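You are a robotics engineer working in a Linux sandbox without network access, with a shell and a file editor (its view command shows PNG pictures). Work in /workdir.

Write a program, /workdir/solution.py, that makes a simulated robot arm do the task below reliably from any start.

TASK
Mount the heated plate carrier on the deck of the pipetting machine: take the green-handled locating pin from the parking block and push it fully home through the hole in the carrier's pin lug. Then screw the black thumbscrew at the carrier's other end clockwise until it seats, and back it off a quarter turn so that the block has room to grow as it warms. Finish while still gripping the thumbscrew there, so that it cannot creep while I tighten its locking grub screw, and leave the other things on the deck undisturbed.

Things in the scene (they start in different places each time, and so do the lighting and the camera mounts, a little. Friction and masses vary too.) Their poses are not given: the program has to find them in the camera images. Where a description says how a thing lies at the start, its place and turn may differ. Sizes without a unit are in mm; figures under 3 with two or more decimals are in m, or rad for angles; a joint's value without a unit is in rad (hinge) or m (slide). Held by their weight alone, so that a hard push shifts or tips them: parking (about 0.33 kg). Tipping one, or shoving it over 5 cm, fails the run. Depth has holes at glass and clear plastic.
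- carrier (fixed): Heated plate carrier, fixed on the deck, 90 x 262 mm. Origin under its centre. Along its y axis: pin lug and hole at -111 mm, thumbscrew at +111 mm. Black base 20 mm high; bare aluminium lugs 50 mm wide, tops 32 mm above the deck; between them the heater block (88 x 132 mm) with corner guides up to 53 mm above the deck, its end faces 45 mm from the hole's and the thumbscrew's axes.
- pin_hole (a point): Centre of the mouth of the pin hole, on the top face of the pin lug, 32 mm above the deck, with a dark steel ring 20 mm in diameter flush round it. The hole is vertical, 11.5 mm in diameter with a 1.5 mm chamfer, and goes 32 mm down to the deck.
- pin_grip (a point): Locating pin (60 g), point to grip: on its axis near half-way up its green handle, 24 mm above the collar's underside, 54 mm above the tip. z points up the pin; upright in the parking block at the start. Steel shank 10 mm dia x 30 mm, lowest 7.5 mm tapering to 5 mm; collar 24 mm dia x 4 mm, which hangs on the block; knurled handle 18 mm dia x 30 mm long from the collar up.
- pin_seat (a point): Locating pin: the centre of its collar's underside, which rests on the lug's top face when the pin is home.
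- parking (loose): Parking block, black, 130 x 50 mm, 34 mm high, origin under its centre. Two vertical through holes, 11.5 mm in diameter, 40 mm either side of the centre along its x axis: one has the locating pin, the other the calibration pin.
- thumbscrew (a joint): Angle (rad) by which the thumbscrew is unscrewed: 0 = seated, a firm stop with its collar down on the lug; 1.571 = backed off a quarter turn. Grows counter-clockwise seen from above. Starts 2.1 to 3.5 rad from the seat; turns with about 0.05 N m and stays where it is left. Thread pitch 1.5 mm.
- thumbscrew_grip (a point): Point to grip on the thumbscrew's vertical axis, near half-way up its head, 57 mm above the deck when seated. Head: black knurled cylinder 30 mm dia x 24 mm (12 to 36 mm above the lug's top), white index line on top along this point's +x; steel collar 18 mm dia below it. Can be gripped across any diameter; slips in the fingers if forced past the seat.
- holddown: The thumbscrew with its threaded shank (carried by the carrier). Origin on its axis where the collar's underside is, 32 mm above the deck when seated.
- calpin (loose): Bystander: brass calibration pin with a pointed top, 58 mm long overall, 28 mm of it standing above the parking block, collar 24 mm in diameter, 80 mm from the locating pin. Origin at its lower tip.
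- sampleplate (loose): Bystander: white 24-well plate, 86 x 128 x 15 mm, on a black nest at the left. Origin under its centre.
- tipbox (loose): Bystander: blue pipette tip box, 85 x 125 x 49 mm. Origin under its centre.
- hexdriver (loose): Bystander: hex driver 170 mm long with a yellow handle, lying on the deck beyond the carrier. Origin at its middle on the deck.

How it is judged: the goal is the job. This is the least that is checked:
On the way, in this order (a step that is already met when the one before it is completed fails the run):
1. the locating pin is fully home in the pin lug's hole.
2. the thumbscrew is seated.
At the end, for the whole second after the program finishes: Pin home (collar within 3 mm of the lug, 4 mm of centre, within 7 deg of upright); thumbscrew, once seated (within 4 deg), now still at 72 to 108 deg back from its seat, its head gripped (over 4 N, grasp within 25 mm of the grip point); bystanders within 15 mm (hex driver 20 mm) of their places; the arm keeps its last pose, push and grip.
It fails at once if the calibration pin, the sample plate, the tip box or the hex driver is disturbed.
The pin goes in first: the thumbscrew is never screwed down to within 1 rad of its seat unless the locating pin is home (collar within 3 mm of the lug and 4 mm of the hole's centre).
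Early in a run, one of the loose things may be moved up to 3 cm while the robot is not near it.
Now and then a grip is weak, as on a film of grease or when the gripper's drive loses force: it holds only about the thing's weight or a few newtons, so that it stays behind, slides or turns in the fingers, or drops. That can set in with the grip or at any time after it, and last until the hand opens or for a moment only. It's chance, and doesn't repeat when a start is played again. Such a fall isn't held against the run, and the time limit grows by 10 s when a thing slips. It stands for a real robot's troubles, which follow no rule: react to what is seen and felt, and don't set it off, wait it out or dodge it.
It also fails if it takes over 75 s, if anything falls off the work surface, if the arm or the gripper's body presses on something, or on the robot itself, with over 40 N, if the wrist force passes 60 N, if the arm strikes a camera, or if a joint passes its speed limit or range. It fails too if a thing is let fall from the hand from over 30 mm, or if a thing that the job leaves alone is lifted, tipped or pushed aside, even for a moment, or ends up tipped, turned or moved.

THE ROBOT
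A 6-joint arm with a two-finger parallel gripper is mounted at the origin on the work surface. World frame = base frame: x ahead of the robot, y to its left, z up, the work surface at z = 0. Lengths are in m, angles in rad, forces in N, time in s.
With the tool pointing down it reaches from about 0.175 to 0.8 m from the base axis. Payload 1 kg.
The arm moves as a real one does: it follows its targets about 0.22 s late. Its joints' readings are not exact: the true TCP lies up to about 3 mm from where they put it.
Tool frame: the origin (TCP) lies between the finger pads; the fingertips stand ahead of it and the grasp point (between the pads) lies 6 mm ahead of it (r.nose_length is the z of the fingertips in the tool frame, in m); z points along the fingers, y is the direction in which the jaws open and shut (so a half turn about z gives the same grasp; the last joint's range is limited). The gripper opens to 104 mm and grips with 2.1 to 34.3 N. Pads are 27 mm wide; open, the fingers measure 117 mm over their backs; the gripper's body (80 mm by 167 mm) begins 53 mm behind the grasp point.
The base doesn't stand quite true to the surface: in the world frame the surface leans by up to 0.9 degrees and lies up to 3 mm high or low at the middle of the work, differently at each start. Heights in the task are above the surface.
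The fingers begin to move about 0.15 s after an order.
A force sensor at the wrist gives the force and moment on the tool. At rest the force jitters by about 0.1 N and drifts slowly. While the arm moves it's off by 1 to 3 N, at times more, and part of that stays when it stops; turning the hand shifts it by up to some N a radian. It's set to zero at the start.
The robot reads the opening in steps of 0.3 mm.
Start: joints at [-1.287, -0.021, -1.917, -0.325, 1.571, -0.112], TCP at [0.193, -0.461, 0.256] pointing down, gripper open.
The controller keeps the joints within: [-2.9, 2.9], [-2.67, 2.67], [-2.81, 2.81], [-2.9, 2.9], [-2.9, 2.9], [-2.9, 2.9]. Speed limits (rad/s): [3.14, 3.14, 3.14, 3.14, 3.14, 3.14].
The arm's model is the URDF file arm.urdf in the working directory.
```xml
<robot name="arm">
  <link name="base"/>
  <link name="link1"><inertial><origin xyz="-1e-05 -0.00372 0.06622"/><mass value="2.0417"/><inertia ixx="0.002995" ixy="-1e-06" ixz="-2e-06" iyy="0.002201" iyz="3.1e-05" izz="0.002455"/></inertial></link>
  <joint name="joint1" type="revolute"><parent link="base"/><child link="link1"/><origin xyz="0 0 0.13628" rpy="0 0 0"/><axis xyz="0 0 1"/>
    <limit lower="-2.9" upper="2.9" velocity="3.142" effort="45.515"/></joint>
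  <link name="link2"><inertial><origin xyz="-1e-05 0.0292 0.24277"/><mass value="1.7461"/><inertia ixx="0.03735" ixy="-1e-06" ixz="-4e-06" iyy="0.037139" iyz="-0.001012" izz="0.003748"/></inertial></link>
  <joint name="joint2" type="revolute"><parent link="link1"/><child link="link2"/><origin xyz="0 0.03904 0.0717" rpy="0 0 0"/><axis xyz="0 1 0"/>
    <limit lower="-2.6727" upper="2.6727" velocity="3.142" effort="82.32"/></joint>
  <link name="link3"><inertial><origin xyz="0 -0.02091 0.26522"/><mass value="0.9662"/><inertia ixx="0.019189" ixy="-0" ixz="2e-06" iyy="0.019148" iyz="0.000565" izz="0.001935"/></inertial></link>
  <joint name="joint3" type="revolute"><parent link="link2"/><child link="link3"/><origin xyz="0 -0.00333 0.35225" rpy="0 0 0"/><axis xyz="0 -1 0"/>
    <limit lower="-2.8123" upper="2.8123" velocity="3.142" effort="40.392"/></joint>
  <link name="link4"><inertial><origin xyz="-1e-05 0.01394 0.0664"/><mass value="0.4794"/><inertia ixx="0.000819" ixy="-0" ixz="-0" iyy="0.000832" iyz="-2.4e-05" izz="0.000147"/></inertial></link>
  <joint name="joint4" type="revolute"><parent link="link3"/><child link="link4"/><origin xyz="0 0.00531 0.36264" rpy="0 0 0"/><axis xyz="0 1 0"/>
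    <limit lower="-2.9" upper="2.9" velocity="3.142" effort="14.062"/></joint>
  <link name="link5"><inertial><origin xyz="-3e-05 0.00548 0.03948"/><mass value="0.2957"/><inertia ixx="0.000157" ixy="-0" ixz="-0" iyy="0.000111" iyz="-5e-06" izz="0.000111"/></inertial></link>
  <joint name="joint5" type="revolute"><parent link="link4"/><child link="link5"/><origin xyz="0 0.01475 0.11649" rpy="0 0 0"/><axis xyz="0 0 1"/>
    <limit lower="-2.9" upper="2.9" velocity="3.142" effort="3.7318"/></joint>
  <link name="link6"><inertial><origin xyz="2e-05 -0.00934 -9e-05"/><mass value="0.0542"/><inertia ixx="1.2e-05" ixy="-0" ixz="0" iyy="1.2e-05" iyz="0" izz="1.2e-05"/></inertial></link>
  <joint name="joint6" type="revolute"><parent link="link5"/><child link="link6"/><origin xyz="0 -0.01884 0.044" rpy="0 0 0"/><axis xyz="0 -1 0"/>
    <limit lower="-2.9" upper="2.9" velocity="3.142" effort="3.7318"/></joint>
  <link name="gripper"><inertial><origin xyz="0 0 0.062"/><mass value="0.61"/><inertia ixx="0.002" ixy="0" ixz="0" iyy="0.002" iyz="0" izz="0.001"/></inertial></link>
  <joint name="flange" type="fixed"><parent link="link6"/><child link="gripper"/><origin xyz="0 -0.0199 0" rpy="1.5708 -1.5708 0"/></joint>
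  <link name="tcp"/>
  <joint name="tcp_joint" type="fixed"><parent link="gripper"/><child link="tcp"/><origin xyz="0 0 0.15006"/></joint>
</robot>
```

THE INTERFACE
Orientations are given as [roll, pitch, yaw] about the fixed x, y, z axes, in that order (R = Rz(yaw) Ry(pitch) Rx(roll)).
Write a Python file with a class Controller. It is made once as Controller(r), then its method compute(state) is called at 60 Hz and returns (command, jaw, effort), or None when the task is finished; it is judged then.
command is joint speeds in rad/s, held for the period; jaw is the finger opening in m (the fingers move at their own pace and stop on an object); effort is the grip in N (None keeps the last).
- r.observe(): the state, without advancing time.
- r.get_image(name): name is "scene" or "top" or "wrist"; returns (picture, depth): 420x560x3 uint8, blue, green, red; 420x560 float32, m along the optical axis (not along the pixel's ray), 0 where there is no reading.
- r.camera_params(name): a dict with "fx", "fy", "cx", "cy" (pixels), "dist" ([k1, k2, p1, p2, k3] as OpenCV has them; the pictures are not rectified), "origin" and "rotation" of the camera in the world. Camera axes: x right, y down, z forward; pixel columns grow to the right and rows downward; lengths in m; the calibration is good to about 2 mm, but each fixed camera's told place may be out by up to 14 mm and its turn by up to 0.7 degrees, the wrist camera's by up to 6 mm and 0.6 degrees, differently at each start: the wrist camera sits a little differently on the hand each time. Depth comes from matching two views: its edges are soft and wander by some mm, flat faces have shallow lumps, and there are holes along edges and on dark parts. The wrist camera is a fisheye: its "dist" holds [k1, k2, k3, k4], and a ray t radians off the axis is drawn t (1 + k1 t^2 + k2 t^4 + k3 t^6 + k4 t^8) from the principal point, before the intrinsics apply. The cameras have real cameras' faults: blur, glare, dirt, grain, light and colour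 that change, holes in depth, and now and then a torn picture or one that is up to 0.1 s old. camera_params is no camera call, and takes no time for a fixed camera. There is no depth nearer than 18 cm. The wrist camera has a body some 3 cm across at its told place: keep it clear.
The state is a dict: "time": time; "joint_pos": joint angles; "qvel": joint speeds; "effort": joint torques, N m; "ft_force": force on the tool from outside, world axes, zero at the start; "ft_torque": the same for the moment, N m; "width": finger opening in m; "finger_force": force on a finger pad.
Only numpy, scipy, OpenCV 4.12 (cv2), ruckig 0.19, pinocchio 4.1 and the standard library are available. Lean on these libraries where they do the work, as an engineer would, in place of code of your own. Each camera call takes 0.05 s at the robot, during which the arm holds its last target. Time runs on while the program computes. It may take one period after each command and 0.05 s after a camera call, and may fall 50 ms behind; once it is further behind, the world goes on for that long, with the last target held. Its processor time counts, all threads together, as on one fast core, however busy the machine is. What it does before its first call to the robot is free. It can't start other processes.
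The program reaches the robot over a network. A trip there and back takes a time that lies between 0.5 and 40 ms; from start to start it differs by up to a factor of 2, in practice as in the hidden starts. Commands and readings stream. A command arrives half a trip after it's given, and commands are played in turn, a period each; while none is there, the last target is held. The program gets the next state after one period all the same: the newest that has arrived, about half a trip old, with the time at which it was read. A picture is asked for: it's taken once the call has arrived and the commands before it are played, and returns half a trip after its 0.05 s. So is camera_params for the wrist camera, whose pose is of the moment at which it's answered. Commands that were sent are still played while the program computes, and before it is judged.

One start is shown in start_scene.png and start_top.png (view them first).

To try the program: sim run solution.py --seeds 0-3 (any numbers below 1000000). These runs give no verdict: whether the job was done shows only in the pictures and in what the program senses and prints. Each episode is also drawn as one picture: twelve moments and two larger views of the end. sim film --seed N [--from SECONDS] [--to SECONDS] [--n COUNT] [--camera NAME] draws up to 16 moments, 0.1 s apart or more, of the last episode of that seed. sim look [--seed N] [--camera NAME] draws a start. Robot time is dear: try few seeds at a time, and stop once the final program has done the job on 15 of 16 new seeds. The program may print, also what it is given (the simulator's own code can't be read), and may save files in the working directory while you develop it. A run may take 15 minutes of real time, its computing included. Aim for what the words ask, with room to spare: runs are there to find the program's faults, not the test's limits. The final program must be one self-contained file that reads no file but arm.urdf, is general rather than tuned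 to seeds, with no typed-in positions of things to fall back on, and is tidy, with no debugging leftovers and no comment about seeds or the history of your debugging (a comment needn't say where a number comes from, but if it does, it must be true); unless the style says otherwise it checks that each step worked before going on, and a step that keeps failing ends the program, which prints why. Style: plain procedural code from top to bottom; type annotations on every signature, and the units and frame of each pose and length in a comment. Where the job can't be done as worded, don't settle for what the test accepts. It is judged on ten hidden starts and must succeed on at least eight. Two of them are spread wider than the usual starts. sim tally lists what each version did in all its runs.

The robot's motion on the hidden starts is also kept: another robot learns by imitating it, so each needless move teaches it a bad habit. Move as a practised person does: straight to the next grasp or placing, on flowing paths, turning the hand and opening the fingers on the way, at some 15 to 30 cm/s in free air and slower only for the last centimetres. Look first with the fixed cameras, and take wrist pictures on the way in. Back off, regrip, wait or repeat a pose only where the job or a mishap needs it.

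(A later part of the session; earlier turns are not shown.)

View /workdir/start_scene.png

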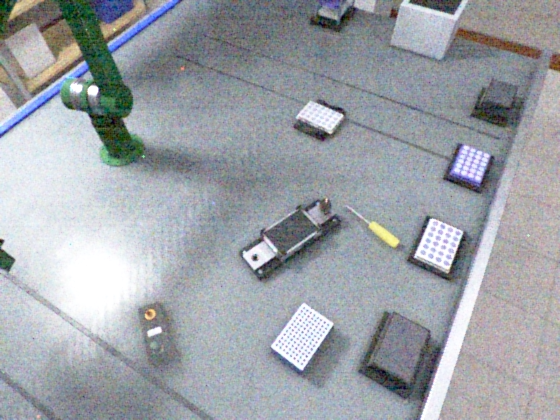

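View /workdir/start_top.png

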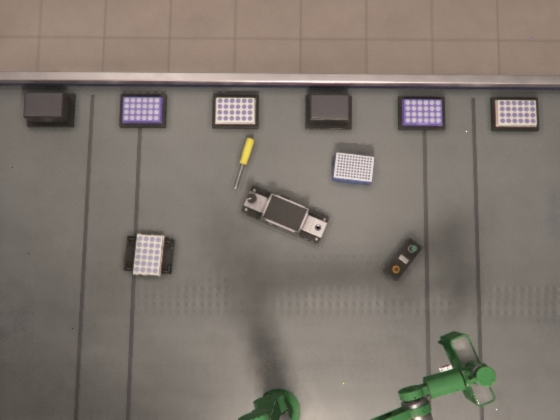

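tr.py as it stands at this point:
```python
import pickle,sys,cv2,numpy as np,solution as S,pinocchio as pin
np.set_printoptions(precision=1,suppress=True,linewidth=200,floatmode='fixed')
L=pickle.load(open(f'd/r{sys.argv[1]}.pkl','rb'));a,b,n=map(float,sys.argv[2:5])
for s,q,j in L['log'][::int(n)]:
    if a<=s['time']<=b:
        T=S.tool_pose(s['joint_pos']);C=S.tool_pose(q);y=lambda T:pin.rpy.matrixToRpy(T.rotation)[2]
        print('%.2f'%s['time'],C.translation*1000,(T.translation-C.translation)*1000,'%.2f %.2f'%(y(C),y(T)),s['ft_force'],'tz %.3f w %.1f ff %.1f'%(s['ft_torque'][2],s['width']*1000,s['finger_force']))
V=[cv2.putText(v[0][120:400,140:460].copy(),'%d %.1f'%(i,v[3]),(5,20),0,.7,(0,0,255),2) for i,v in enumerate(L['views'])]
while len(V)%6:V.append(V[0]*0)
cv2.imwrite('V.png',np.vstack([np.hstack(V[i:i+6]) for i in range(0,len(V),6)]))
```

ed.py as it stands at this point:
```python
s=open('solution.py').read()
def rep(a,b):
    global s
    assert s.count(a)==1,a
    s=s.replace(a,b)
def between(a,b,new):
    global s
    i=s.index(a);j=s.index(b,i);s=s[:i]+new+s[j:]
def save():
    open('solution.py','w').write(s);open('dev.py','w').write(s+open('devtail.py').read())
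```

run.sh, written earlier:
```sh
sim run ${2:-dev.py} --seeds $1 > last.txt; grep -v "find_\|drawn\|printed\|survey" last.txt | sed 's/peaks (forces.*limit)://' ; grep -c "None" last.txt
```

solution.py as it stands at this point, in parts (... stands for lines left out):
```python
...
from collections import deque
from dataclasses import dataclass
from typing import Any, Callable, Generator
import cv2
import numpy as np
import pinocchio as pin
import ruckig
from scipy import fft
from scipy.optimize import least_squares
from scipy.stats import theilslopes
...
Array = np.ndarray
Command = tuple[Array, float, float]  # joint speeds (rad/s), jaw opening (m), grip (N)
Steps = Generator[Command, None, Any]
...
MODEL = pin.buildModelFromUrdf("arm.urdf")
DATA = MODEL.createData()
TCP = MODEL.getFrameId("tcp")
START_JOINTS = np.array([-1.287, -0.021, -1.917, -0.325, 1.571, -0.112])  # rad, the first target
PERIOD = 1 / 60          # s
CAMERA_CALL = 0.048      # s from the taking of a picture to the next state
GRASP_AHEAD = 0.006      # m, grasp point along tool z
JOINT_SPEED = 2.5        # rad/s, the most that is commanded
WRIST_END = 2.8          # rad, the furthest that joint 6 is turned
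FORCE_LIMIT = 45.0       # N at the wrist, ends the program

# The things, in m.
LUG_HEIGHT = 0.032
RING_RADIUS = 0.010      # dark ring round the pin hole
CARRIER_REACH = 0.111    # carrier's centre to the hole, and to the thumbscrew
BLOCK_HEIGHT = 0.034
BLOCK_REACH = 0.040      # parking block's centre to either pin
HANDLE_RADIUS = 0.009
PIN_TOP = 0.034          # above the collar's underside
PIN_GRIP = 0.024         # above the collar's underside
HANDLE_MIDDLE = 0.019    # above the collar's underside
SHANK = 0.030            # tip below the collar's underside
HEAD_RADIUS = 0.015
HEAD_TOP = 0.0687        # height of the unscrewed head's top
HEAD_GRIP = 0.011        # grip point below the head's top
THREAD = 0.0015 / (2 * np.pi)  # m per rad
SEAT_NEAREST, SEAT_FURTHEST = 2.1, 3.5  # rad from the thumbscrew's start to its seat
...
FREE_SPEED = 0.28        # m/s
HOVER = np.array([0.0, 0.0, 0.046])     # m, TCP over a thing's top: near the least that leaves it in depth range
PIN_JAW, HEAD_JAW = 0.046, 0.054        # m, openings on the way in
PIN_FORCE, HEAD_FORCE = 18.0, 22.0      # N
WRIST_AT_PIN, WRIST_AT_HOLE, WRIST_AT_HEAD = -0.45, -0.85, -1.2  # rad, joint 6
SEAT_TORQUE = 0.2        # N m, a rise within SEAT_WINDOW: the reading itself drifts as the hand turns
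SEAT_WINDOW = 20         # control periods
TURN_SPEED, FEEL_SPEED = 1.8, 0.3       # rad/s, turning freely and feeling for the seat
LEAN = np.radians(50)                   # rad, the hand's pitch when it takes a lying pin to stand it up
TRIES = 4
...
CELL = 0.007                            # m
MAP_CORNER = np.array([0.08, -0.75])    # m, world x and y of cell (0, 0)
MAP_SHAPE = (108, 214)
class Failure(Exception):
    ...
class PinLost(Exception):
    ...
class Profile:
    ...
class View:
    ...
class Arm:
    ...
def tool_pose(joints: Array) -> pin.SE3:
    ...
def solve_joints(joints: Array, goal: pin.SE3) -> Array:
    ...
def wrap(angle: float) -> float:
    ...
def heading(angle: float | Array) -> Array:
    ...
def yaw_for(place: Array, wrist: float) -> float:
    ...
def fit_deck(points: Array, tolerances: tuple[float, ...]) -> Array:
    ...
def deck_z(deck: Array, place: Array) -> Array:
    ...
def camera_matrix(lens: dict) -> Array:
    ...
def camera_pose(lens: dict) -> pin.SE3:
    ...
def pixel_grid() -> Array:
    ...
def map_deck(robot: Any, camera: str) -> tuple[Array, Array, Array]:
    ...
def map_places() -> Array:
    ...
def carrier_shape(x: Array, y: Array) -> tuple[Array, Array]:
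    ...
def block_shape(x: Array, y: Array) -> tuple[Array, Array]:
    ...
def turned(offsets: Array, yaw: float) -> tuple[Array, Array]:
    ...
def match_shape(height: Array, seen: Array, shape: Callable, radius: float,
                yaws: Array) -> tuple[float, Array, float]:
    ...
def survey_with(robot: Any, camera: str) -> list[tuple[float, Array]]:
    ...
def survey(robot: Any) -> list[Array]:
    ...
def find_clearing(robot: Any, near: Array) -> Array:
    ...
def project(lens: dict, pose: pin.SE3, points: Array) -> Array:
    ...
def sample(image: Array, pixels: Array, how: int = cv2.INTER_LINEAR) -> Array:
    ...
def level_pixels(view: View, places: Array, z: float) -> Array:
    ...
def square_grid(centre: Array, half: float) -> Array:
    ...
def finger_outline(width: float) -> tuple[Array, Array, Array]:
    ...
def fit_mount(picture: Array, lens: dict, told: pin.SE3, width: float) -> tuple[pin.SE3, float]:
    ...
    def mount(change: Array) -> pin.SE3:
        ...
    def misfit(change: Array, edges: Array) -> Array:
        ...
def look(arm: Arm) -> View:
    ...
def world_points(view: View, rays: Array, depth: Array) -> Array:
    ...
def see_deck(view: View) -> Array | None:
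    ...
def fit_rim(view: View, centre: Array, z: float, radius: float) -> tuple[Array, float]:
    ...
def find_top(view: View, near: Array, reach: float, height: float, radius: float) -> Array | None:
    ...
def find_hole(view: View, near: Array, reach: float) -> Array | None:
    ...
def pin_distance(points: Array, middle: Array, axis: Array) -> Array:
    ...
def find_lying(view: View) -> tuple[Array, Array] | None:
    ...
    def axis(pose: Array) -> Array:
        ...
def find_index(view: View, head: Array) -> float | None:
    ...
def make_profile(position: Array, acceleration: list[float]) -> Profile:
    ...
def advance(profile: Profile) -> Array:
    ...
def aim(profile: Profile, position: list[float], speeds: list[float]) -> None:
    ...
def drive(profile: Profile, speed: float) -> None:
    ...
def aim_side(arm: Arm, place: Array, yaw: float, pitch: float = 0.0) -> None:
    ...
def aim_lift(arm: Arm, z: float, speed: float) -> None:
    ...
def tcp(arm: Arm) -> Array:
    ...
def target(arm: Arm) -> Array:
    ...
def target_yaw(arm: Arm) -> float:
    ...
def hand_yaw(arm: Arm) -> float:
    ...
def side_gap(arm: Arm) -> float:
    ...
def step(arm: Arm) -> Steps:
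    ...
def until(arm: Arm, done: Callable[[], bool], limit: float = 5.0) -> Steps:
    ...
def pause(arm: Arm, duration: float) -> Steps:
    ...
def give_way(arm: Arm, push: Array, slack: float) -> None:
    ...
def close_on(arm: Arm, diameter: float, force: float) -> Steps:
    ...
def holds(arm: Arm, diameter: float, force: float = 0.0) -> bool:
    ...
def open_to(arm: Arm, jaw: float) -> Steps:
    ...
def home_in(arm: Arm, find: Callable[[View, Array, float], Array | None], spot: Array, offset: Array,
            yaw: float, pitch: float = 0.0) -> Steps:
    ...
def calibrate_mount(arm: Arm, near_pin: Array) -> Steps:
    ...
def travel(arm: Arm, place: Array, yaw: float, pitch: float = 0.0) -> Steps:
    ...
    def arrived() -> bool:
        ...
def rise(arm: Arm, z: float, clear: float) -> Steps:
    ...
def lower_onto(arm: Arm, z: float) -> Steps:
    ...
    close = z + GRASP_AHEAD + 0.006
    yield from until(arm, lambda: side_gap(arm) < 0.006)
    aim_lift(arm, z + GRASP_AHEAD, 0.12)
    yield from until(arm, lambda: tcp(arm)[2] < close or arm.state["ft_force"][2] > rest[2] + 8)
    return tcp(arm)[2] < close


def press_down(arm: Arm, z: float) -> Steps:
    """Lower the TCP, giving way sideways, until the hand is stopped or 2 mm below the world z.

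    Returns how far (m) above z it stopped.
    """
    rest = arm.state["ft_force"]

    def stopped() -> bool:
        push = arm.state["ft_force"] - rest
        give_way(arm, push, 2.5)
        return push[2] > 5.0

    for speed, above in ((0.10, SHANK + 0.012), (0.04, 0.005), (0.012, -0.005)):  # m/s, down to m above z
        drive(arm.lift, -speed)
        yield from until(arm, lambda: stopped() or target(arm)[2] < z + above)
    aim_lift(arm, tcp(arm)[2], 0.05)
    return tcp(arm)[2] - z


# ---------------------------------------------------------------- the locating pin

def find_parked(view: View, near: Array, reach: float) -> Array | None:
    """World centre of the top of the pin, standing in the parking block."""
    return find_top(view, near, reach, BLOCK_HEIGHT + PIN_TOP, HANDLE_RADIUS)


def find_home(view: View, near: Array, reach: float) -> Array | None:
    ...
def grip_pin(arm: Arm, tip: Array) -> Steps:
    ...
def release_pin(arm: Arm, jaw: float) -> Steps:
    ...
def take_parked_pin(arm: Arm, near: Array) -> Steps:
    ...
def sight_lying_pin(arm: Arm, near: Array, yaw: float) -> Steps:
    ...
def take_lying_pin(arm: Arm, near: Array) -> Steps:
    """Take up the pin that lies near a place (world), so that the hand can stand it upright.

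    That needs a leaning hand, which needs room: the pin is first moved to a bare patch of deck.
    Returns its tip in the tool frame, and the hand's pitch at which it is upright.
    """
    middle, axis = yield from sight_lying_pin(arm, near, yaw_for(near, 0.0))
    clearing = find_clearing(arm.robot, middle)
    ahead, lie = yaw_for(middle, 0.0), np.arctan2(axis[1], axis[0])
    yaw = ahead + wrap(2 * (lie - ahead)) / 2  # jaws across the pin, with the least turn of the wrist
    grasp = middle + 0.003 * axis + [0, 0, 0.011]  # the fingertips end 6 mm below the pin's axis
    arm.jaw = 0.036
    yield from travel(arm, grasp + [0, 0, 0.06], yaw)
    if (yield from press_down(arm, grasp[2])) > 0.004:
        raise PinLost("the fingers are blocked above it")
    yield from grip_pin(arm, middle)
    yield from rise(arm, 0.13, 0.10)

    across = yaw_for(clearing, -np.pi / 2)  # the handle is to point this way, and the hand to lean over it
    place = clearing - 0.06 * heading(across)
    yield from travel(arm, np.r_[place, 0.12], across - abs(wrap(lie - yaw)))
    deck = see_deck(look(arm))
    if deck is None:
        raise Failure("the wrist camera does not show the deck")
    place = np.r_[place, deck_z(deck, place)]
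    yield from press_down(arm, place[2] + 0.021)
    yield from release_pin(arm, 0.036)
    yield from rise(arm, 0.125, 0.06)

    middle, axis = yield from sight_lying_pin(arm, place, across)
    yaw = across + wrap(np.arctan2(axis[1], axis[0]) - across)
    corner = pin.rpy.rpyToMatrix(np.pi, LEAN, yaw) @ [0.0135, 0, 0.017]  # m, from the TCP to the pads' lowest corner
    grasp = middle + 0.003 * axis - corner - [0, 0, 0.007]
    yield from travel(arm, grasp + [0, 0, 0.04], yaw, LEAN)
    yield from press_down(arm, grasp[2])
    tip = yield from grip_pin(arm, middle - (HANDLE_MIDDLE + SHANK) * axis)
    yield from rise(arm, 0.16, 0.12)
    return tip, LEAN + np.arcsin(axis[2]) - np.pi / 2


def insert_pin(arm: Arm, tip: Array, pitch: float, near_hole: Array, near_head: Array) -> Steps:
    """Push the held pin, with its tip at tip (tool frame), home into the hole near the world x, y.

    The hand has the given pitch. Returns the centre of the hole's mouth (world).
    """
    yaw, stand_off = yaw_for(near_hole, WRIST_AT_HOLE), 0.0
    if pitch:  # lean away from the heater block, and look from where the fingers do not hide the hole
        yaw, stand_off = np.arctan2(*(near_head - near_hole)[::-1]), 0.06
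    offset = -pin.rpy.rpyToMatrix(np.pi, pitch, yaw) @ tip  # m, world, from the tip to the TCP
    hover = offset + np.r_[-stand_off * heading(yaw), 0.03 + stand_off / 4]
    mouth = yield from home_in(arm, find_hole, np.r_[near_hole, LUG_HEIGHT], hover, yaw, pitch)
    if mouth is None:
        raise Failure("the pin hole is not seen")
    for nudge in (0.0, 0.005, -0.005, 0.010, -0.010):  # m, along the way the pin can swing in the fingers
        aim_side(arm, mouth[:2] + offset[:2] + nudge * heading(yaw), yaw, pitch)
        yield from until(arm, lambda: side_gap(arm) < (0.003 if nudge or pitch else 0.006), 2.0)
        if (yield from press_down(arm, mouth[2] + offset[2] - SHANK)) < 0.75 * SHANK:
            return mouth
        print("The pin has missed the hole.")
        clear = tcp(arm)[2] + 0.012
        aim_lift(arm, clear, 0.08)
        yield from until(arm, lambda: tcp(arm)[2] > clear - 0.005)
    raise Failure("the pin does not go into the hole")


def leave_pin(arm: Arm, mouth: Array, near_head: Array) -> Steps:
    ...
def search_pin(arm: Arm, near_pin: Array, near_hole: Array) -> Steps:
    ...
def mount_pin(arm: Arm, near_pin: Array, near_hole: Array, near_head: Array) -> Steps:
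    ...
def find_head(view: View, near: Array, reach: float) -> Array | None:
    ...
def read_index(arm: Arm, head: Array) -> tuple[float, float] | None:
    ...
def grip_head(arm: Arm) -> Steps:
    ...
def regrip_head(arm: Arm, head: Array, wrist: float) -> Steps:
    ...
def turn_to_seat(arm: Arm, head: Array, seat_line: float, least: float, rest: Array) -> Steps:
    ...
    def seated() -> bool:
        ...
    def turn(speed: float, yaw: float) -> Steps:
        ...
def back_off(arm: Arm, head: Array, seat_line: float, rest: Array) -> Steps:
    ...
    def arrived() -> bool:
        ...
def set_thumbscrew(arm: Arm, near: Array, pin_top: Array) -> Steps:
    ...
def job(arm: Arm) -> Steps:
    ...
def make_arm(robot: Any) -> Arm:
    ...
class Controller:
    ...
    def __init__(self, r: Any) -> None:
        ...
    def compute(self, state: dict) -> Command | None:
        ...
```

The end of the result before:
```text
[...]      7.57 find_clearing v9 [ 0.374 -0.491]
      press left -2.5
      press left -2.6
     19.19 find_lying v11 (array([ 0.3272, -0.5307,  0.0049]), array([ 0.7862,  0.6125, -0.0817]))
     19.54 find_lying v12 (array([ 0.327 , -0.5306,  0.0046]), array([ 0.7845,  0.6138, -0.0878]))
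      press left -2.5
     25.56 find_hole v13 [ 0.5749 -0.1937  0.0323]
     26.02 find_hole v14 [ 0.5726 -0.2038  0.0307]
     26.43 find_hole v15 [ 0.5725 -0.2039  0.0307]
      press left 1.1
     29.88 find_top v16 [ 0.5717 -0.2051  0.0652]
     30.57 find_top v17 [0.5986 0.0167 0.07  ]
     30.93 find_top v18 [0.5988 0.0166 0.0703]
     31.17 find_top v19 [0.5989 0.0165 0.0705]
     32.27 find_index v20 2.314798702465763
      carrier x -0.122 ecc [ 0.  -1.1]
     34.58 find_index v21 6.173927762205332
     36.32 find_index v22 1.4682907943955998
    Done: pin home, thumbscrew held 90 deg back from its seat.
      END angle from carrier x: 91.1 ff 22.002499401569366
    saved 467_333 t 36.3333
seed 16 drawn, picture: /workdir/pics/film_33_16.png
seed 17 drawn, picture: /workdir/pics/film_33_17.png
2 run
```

```bash
cd /workdir; python tr.py 591_343 14.8 18 3; sim film --seed 17 --from 19 --to 31 --n 16
```

```text
14.80 [ 336.2 -467.9   35.4] [ 0.2 -0.2  9.3] -2.41 -2.41 [-0.9  0.3 -0.8] tz 0.029 w 17.5 ff 18.0
14.85 [ 336.2 -467.9   33.4] [ 0.2 -0.2  9.2] -2.41 -2.41 [-1.1  0.5  0.3] tz 0.031 w 17.5 ff 18.0
14.90 [ 336.2 -467.9   31.4] [ 0.2 -0.2  9.1] -2.41 -2.41 [-1.2  0.8 -0.0] tz 0.024 w 17.5 ff 18.0
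14.95 [ 336.2 -467.9   30.0] [ 0.2 -0.2  8.5] -2.41 -2.41 [-1.3  0.6  0.0] tz 0.036 w 17.5 ff 18.0
15.00 [ 336.2 -467.9   29.2] [ 0.2 -0.2  7.3] -2.41 -2.41 [-0.9  0.8 -0.6] tz 0.027 w 17.5 ff 18.0
15.05 [ 336.2 -467.9   28.6] [ 0.2 -0.1  5.9] -2.41 -2.41 [-1.2  0.4 -0.4] tz 0.030 w 17.5 ff 18.0
15.10 [ 336.2 -467.9   28.0] [ 0.1 -0.1  4.9] -2.41 -2.41 [-1.3  0.7 -0.3] tz 0.038 w 17.5 ff 18.0
15.15 [ 336.2 -467.9   27.4] [ 0.1 -0.1  4.1] -2.41 -2.41 [-1.6  0.3 -0.0] tz 0.034 w 17.5 ff 18.0
15.20 [ 336.2 -467.9   26.8] [ 0.1 -0.1  3.7] -2.41 -2.41 [-1.5  0.7  0.1] tz 0.034 w 17.5 ff 18.0
15.25 [ 336.2 -467.9   26.2] [ 0.2 -0.1  3.3] -2.41 -2.41 [-1.5  0.4  0.1] tz 0.044 w 17.5 ff 18.0
15.30 [ 336.2 -467.9   25.6] [ 0.2 -0.2  3.2] -2.41 -2.41 [-0.8  0.8 -0.3] tz 0.032 w 17.5 ff 18.0
15.35 [ 336.2 -467.9   25.0] [ 0.2 -0.2  3.0] -2.41 -2.41 [-1.3  0.6 -0.3] tz 0.030 w 17.5 ff 18.0
15.40 [ 336.2 -467.9   24.4] [ 0.2 -0.2  2.9] -2.41 -2.41 [-1.5  0.4 -0.3] tz 0.040 w 17.5 ff 18.0
15.45 [ 336.2 -467.9   23.8] [ 0.2 -0.2  2.9] -2.41 -2.41 [-1.3  0.4 -0.4] tz 0.035 w 17.5 ff 18.0
15.50 [ 336.2 -467.9   23.2] [ 0.2 -0.2  2.8] -2.41 -2.41 [-1.4  0.2 -0.1] tz 0.039 w 17.5 ff 18.0
15.55 [ 336.2 -467.9   22.6] [ 0.2 -0.2  2.8] -2.41 -2.41 [-1.2  0.2 -0.1] tz 0.039 w 17.5 ff 18.0
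15.60 [ 336.2 -467.9   22.4] [ 0.2 -0.2  2.5] -2.41 -2.41 [-1.2  0.6 -0.3] tz 0.032 w 17.5 ff 18.0
15.65 [ 336.2 -467.9   23.0] [ 0.2 -0.2  1.2] -2.41 -2.41 [-1.1  0.7  0.4] tz 0.034 w 17.5 ff 18.0
15.70 [ 336.2 -467.9   24.2] [ 0.2 -0.2 -0.3] -2.41 -2.41 [-3.1  3.6  4.5] tz 0.024 w 17.5 ff 21.7
15.75 [ 336.2 -467.9   25.3] [-0.6  0.3 -1.6] -2.41 -2.41 [-17.1  24.1  28.8] tz 0.017 w 23.6 ff 14.2
picture: /workdir/pics/part_0_17.png
```

View /workdir/pics/part_0_17.png

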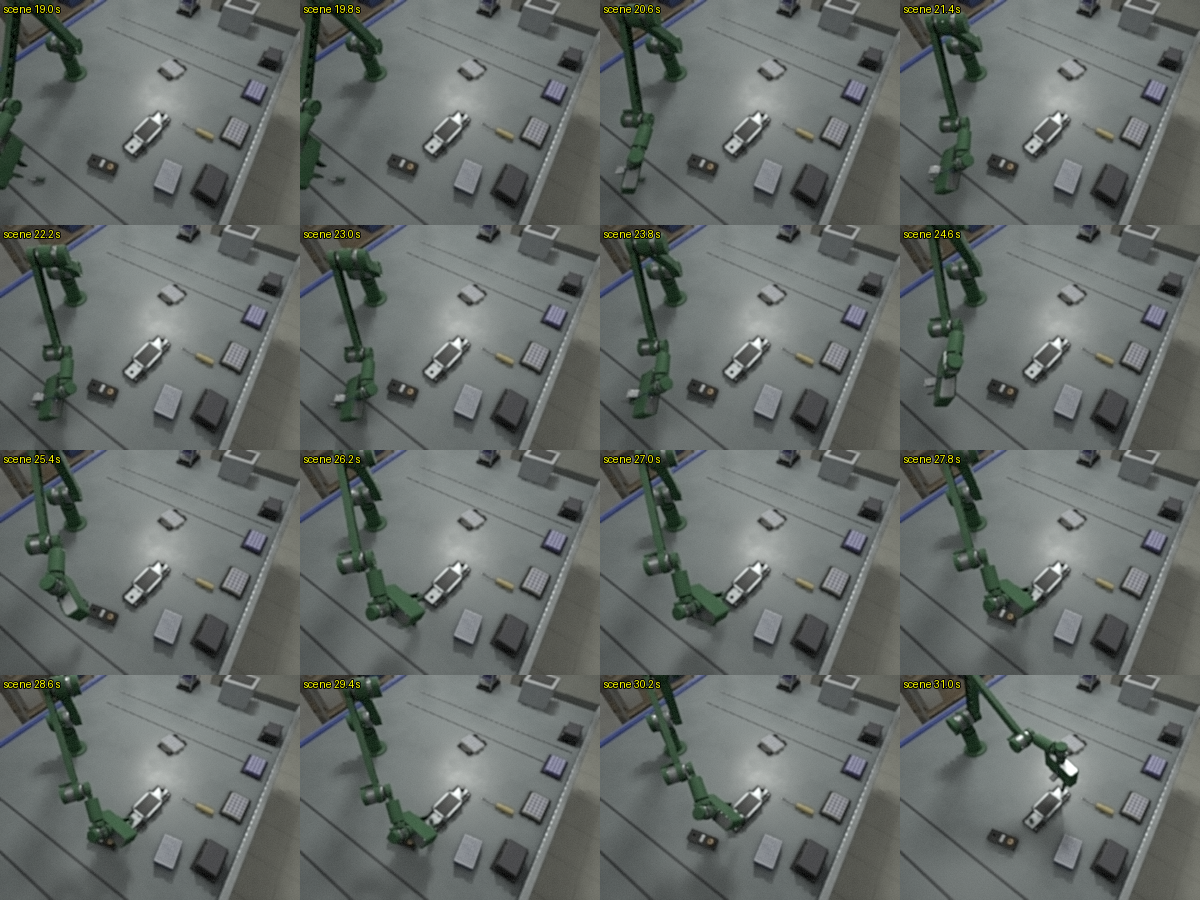

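```bash
cd /workdir; python - <<'E'
from ed import *
between("def press_down(","# ---------------------------------------------------------------- the locating pin",'''def press_down(arm: Arm, z: float) -> Steps:
    """Lower the TCP to the world z, giving way sideways, unless it is stopped; returns the distance (m) left."""
    rest = arm.state["ft_force"]

    def stopped() -> bool:
        push = arm.state["ft_force"] - rest
        give_way(arm, push, 2.5)
        return push[2] > 5.0

    for speed, above in ((0.10, 0.047), (0.04, 0.010), (0.012, 0.001)):  # m/s, down to m above z
        drive(arm.lift, -speed)
        yield from until(arm, lambda: stopped() or target(arm)[2] < z + above)
    aim_lift(arm, z, 0.012)
    yield from until(arm, lambda: stopped() or tcp(arm)[2] < z + 0.0015, 1.0)
    aim_lift(arm, tcp(arm)[2], 0.05)
    return tcp(arm)[2] - z


''')
rep("[0, 0, 0.011]  # the fingertips end 6 mm below","[0, 0, 0.009]  # the fingertips end 8 mm below")
rep("press_down(arm, grasp[2])) > 0.004","press_down(arm, grasp[2])) > 0.005")
rep("place[2] + 0.021","place[2] + 0.020")
rep("corner - [0, 0, 0.007]","corner - [0, 0, 0.0085]")
rep('''    for nudge in (0.0''','''    missed = 0.9 * SHANK  # m of travel left, when the tip stops on the lug
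    for nudge in (0.0''')
rep('''        if (yield from press_down(arm, mouth[2] + offset[2] - SHANK)) < 0.75 * SHANK:
            return mouth
        print("The pin has missed the hole.")
''','''        left = yield from press_down(arm, mouth[2] + offset[2] - SHANK - 0.005)
        if left < missed:
            return mouth
        print("The pin has missed the hole.")
        missed = left - 0.012  # it may have slid up in the fingers
''')
rep("FORCE_LIMIT = 45.0","FORCE_LIMIT = 50.0")
save()
E
cat > weaktail.py <<'E'
# pin stays behind once; first screw grip weak (MODE 0: from the start, 1: during back-off); pin aimed 7 mm off
_st=step;_D=dict(n=0,done=False,k=0,weak=0)
def step(arm):
    for c in _st(arm):
        if arm.carrying and not _D['done']:
            _D['n']+=1;c=(c[0],0.0195,c[2])
            if _D['n']>32:_D['done']=True
        if _D['weak']==1:
            c=(c[0],max(c[1],0.031),c[2])
            if arm.jaw>0:_D['weak']=2
        yield c
_tts=turn_to_seat;_bo2=back_off
def turn_to_seat(arm,*a):
    if MODE==0 and not _D['weak']:_D['weak']=1
    return (yield from _tts(arm,*a))
def back_off(arm,*a):
    if MODE==1 and not _D['weak']:_D['weak']=1
    return (yield from _bo2(arm,*a))
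_ip=insert_pin
def insert_pin(arm,tip,*a):
    return (yield from _ip(arm,tip+[0.007*(MODE==1),0,0],*a))
E
(cat dev.py; echo DROP_AT=50; cat droptail.py) > drop.py; sh run.sh 16 drop.py
(cat dev.py; echo MODE=0; cat weaktail.py) > w.py; sh run.sh 18 w.py;(cat dev.py; echo MODE=1; cat weaktail.py) > w.py; sh run.sh 19 w.py; (cat dev.py; echo DROP_AT=95; cat droptail.py) > drop.py; sh run.sh 20 drop.py; (cat dev.py; echo DROP_AT=28; cat droptail.py) > drop.py; sh run.sh 21 drop.py
```

```text
seed 16: ran (37.38 s, 0.72 s of it while the program computed)
   {'wrist_N': 19.38, 'joint_speed': 0.59}
     0.00 fit_mount v0 (array([ 0.088 , -0.0112, -0.1269]), np.float64(1.0))
    Looking for the pin: it has slipped out of the fingers.
      press left 1.3
      press left 1.4
      press left 1.4
      press left 5.7
      carrier x -0.137 ecc [-0.1 -1.6]
    Done: pin home, thumbscrew held 93 deg back from its seat.
      END angle from carrier x: 92.1 ff 21.99952483177185
    saved 591_343 t 36.025
1 run
2
seed 18: ran (26.58 s, 0.12 s of it while the program computed)
   {'wrist_N': 14.38, 'joint_speed': 0.58}
     0.00 fit_mount v0 (array([ 0.0883, -0.0129, -0.1258]), np.float64(1.0))
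    Looking for the pin: it has slipped out of the fingers.
      press left 1.5
    Gripping the thumbscrew afresh.
      carrier x -0.377 ecc [ 0.3 -0.6]
    Done: pin home, thumbscrew held 90 deg back from its seat.
      END angle from carrier x: 90.5 ff 21.988464295864105
    saved 443_242 t 25.2333
1 run
2
seed 19: ran (23.26 s)
   {'wrist_N': 17.81, 'joint_speed': 0.57}
     0.00 fit_mount v0 (array([ 0.0865, -0.009 , -0.1303]), np.float64(1.0))
    Looking for the pin: it has slipped out of the fingers.
      press left 34.6
    The pin has missed the hole.
      press left 4.9
      carrier x -0.392 ecc [-0.1 -3.3]
    Gripping the thumbscrew afresh.
    Done: pin home, thumbscrew held 91 deg back from its seat.
      END angle from carrier x: 89.9 ff 21.963113844394684
    saved 538_295 t 21.9083
1 run
2
seed 20: ran (23.76 s, 1.3 s of it while the program computed)
   {'wrist_N': 7.76, 'joint_speed': 0.56}
     0.00 fit_mount v0 (array([ 0.0847, -0.0119, -0.1278]), np.float64(1.0))
    Looking for the pin: it has slipped out of the fingers.
      press left 27.8
    Looking for the pin: the fingers are blocked above it.
      press left 27.4
    Looking for the pin: the fingers are blocked above it.
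      press left 27.6
    Looking for the pin: the fingers are blocked above it.
    Stopped: the pin keeps getting lost.
    saved 597_410 t 22.2417
1 run
8
seed 21: ran (21.1 s, 0.07 s of it while the program computed)
   {'wrist_N': 19.82, 'joint_speed': 0.57}
     0.00 fit_mount v0 (array([ 0.083 , -0.0123, -0.1287]), np.float64(1.0))
    Looking for the pin: it has slipped out of the fingers.
      press left 5.0
      carrier x -0.369 ecc [-0.1 -2.9]
    Done: pin home, thumbscrew held 92 deg back from its seat.
      END angle from carrier x: 91.4 ff 21.995678544044495
    saved 587_354 t 19.75
1 run
1
```

```bash
cd /workdir; python tr.py 443_242 3 12.5 10;  cp V.png V6.png; python tr.py 597_410 8 11 20
```

View /workdir/V.png

View /workdir/V6.png

```text
3.09 [ 436.2 -253.1   62.1] [ 0.4 -0.1  0.6] -0.05 -0.05 [-0.1 -0.6  0.7] tz 0.011 w 17.5 ff 18.0
3.26 [ 436.2 -253.1   68.4] [ 0.5 -0.1 -5.8] -0.05 -0.05 [ 0.4 -1.0  0.8] tz 0.013 w 18.1 ff 0.1
3.42 [ 436.2 -253.1   91.1] [ -1.0   0.7 -25.6] -0.05 -0.05 [-0.0 -0.7 -0.2] tz 0.017 w 19.5 ff 0.0
3.59 [ 436.7 -252.1  116.1] [ -1.1  -0.6 -33.2] -0.05 -0.05 [ 0.0 -1.2  0.3] tz 0.018 w 19.5 ff 0.0
3.76 [ 443.3 -236.0  137.8] [ -7.5 -16.6 -31.8] 0.01 -0.05 [-0.6 -1.4 -0.0] tz 0.015 w 19.5 ff 0.0
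3.92 [ 458.2 -199.0  141.6] [-18.2 -43.9 -14.0] 0.14 -0.01 [-1.7 -2.2  1.0] tz 0.033 w 2.5 ff 0.0
4.09 [ 465.9 -159.6  135.4] [-13.0 -54.1   2.2] 0.21 0.09 [ 1.0 -0.1  0.6] tz 0.028 w 14.0 ff 0.0
4.26 [ 461.4 -139.4  135.0] [  1.7 -35.4   1.9] 0.20 0.18 [ 1.6  0.8 -1.2] tz 0.033 w 44.1 ff 0.0
4.42 [ 456.5 -141.5  135.0] [ 5.9 -8.5  0.6] 0.18 0.19 [ 0.2 -0.5 -0.1] tz 0.024 w 46.0 ff 0.0
4.59 [ 451.6 -165.8  135.0] [ 6.9 21.5  0.2] 0.17 0.19 [ 0.6 -0.4  0.5] tz 0.025 w 46.0 ff 0.0
4.76 [ 446.7 -206.4  135.0] [ 6.6 46.4  0.0] 0.15 0.17 [-0.1 -1.7 -0.8] tz 0.026 w 46.0 ff 0.0
4.92 [ 441.8 -238.5  135.0] [ 6.9 45.6  0.3] 0.13 0.15 [ 0.8 -1.0  1.2] tz 0.026 w 46.0 ff 0.0
5.09 [ 437.4 -249.2  135.0] [ 5.4 22.3  0.4] 0.12 0.14 [-0.5 -1.0  0.3] tz 0.028 w 46.0 ff 0.0
5.26 [ 437.2 -249.4  135.0] [1.1 5.3 0.2] 0.12 0.12 [ 0.1 -1.4 -0.3] tz 0.014 w 46.0 ff 0.0
5.47 [ 437.0 -250.0  133.8] [0.7 1.8 1.3] 0.10 0.12 [ 0.3 -1.4 -0.1] tz 0.030 w 46.0 ff 0.0
5.74 [ 436.4 -251.7  125.6] [1.8 2.8 7.7] -0.01 0.09 [ 0.2 -1.4 -0.3] tz 0.007 w 46.0 ff 0.0
5.96 [ 435.7 -253.2  108.7] [ 2.8  1.9 18.7] -0.08 0.00 [ 0.4 -0.6  1.0] tz 0.021 w 46.0 ff 0.0
6.12 [ 435.7 -253.2   88.7] [ 2.3  0.6 26.0] -0.08 -0.05 [-0.1 -0.9  0.3] tz 0.014 w 46.0 ff 0.0
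6.29 [ 435.7 -253.2   69.5] [ 1.7  0.1 26.8] -0.08 -0.07 [-0.5 -0.7 -0.3] tz 0.013 w 46.0 ff 0.0
6.46 [ 435.7 -253.2   62.7] [ 1.4  0.1 14.9] -0.08 -0.08 [ 0.0 -1.1  0.5] tz 0.011 w 46.0 ff 0.0
6.62 [ 435.7 -253.2   62.7] [0.8 0.1 4.2] -0.08 -0.08 [ 0.3 -1.5  0.3] tz 0.016 w 46.0 ff 0.0
6.79 [ 435.7 -253.2   62.7] [ 0.6 -0.1  1.2] -0.08 -0.08 [ 0.3 -0.9  0.2] tz 0.014 w 39.7 ff 0.0
6.96 [ 435.7 -253.2   63.4] [ 0.6 -0.1  0.1] -0.08 -0.08 [-0.8  0.2  2.0] tz 0.018 w 17.5 ff 18.0
7.12 [ 435.7 -253.2   77.1] [  0.3   0.0 -13.6] -0.08 -0.08 [ 0.4 -1.0  0.4] tz 0.018 w 17.5 ff 18.0
7.29 [ 435.7 -253.2  101.8] [ -1.3   1.0 -30.4] -0.08 -0.08 [-0.4 -1.7 -0.8] tz 0.014 w 17.5 ff 18.0
7.46 [ 440.4 -248.4  126.7] [ -5.5  -4.4 -34.6] -0.04 -0.08 [ 0.4 -0.4  0.2] tz 0.008 w 17.5 ff 18.0
7.62 [ 454.8 -223.4  141.8] [-17.8 -28.8 -26.2] 0.09 -0.05 [-0.2 -1.9  0.2] tz 0.017 w 17.5 ff 18.0
7.79 [ 469.6 -181.9  142.7] [-21.0 -51.4  -9.6] 0.23 0.05 [ 0.8 -1.4  0.2] tz 0.015 w 17.5 ff 18.0
7.96 [ 484.3 -138.8  142.7] [-21.3 -60.1  -3.3] 0.36 0.17 [-0.1 -2.5 -0.8] tz 0.028 w 17.5 ff 18.0
8.12 [499.1 -95.7 142.7] [-20.9 -61.6  -2.0] 0.49 0.31 [ 0.9 -1.9  0.0] tz 0.024 w 17.5 ff 18.0
8.29 [513.8 -52.6 142.7] [-20.4 -61.5  -0.4] 0.62 0.44 [-0.3 -1.9 -0.9] tz 0.034 w 17.5 ff 18.0
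8.51 [528.5 -14.2 142.7] [-15.7 -43.4  -0.1] 0.75 0.62 [ 1.4 -2.1 -2.2] tz 0.042 w 17.5 ff 18.0
8.68 [539.1   8.9 137.9] [-14.6 -34.8   4.5] 0.85 0.72 [ 0.2 -1.4  0.2] tz 0.041 w 17.5 ff 18.0
8.89 [543.2  12.7 131.5] [ -6.3 -10.2   6.3] 0.88 0.83 [ 1.1 -0.9 -1.7] tz 0.043 w 17.5 ff 18.0
9.11 [543.0   8.9 122.4] [-0.9  1.3  9.3] 0.88 0.88 [ 0.7 -1.6 -0.2] tz 0.055 w 17.5 ff 18.0
9.28 [542.9   8.8 106.1] [ 1.5  1.1 19.8] 0.88 0.88 [ 1.3 -1.0  0.2] tz 0.045 w 17.5 ff 18.0
9.44 [542.9   8.8  92.7] [ 0.9  0.6 19.0] 0.88 0.89 [-0.2 -2.0 -0.5] tz 0.055 w 17.5 ff 18.0
9.61 [542.9   8.8  86.0] [ 0.4  0.3 12.0] 0.88 0.89 [ 0.4 -1.1 -0.1] tz 0.042 w 17.5 ff 18.0
9.78 [542.9   8.8  79.3] [ 0.3 -0.6  9.8] 0.88 0.88 [ 0.3 -1.0  0.3] tz 0.033 w 17.5 ff 18.0
9.94 [542.9   8.8  72.6] [ 0.3 -0.6  9.2] 0.88 0.88 [ 0.9 -1.3  0.2] tz 0.052 w 17.5 ff 18.0
10.11 [542.9   8.8  66.1] [ 0.3 -0.6  9.0] 0.88 0.88 [ 0.4 -1.0 -0.3] tz 0.044 w 17.5 ff 18.0
10.28 [542.9   8.8  63.5] [ 0.2 -0.4  5.2] 0.88 0.88 [ 0.2 -1.6 -0.5] tz 0.053 w 17.5 ff 18.0
10.44 [542.9   8.8  61.5] [ 0.2 -0.2  3.4] 0.88 0.88 [ 0.3 -1.2 -0.1] tz 0.029 w 17.5 ff 18.0
10.61 [542.9   8.8  59.5] [0.7 0.3 3.7] 0.88 0.89 [-0.9 -1.0  2.8] tz 0.041 w 17.5 ff 18.0
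10.78 [542.9   8.8  58.4] [1.1 0.9 3.1] 0.88 0.89 [ 0.1 -0.8  2.8] tz 0.040 w 17.5 ff 18.0
10.94 [542.9   8.8  58.4] [1.1 0.9 1.5] 0.88 0.89 [ 1.1 -1.0  3.0] tz 0.042 w 17.5 ff 18.0
11.11 [542.9   8.8  59.9] [ 0.7  0.6 -0.8] 0.88 0.89 [ 2.0 -1.5  0.6] tz 0.051 w 18.6 ff 0.0
11.28 [542.9   8.8  63.8] [-0.9  0.3 -6.1] 0.88 0.88 [ 0.9 -1.5  0.3] tz 0.051 w 50.4 ff 0.0
11.44 [542.9   8.8  84.6] [ -1.8   0.2 -24.0] 0.88 0.88 [ 0.6 -1.3  0.3] tz 0.037 w 54.0 ff 0.0
11.61 [543.0   9.0 109.6] [ -0.8  -0.1 -32.2] 0.89 0.88 [ 1.3 -0.2  1.2] tz 0.043 w 54.0 ff 0.0
11.78 [547.1  18.8 129.5] [ -4.1 -10.0 -29.5] 0.92 0.88 [ 1.3 -0.9  0.4] tz 0.056 w 54.0 ff 0.0
11.99 [559.8  50.3 132.7] [-11.3 -32.3  -8.5] 1.02 0.92 [ 1.4 -1.2  0.9] tz 0.053 w 54.0 ff 0.0
12.16 [575.0  93.1 135.6] [-17.5 -52.4  -3.7] 1.14 0.99 [ 1.2 -2.0 -0.4] tz 0.061 w 54.0 ff 0.0
12.32 [590.2 136.2 135.9] [-19.1 -58.8  -0.6] 1.26 1.09 [ 0.1 -2.2 -0.4] tz 0.046 w 54.0 ff 0.0
12.49 [605.4 176.2 135.8] [-19.4 -56.7   0.9] 1.39 1.21 [ 1.0 -1.1 -0.3] tz 0.056 w 54.0 ff 0.0
8.11 [445.2 -41.3 125.0] [ 0.4 -1.6  0.0] -0.09 -0.09 [-1.3 -0.7  0.6] tz -0.009 w 46.0 ff 0.0
8.70 [451.2 -40.7 106.1] [-4.8 -0.5 17.4] -0.27 -0.11 [-1.5 -1.3 -0.1] tz -0.008 w 37.3 ff 0.0
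9.03 [460.4 -39.9  80.8] [-5.6 -0.7 13.3] -0.86 -0.47 [-0.9  0.2 -0.3] tz 0.001 w 35.9 ff 0.0
9.37 [469.0 -39.1  80.8] [-6.7 -0.4  0.6] -1.20 -1.01 [-0.2  0.2  0.6] tz -0.013 w 35.9 ff 0.0
9.70 [469.1 -39.1  80.6] [-1.0  0.1  0.2] -1.20 -1.19 [-0.0  0.0  0.3] tz -0.004 w 35.9 ff 0.0
10.03 [469.1 -39.1  56.6] [ 1.3 -0.2 18.1] -1.20 -1.20 [0.5 0.2 0.4] tz -0.007 w 35.9 ff 0.0
10.37 [469.1 -39.1  42.8] [ 0.5 -0.0 10.0] -1.20 -1.20 [ 0.3 -0.6  0.7] tz -0.000 w 35.9 ff 0.0
10.70 [469.8 -39.2  44.0] [-0.2  1.4 -4.6] -1.20 -1.20 [ 0.3  1.7 -0.4] tz -0.002 w 43.6 ff 0.0
```

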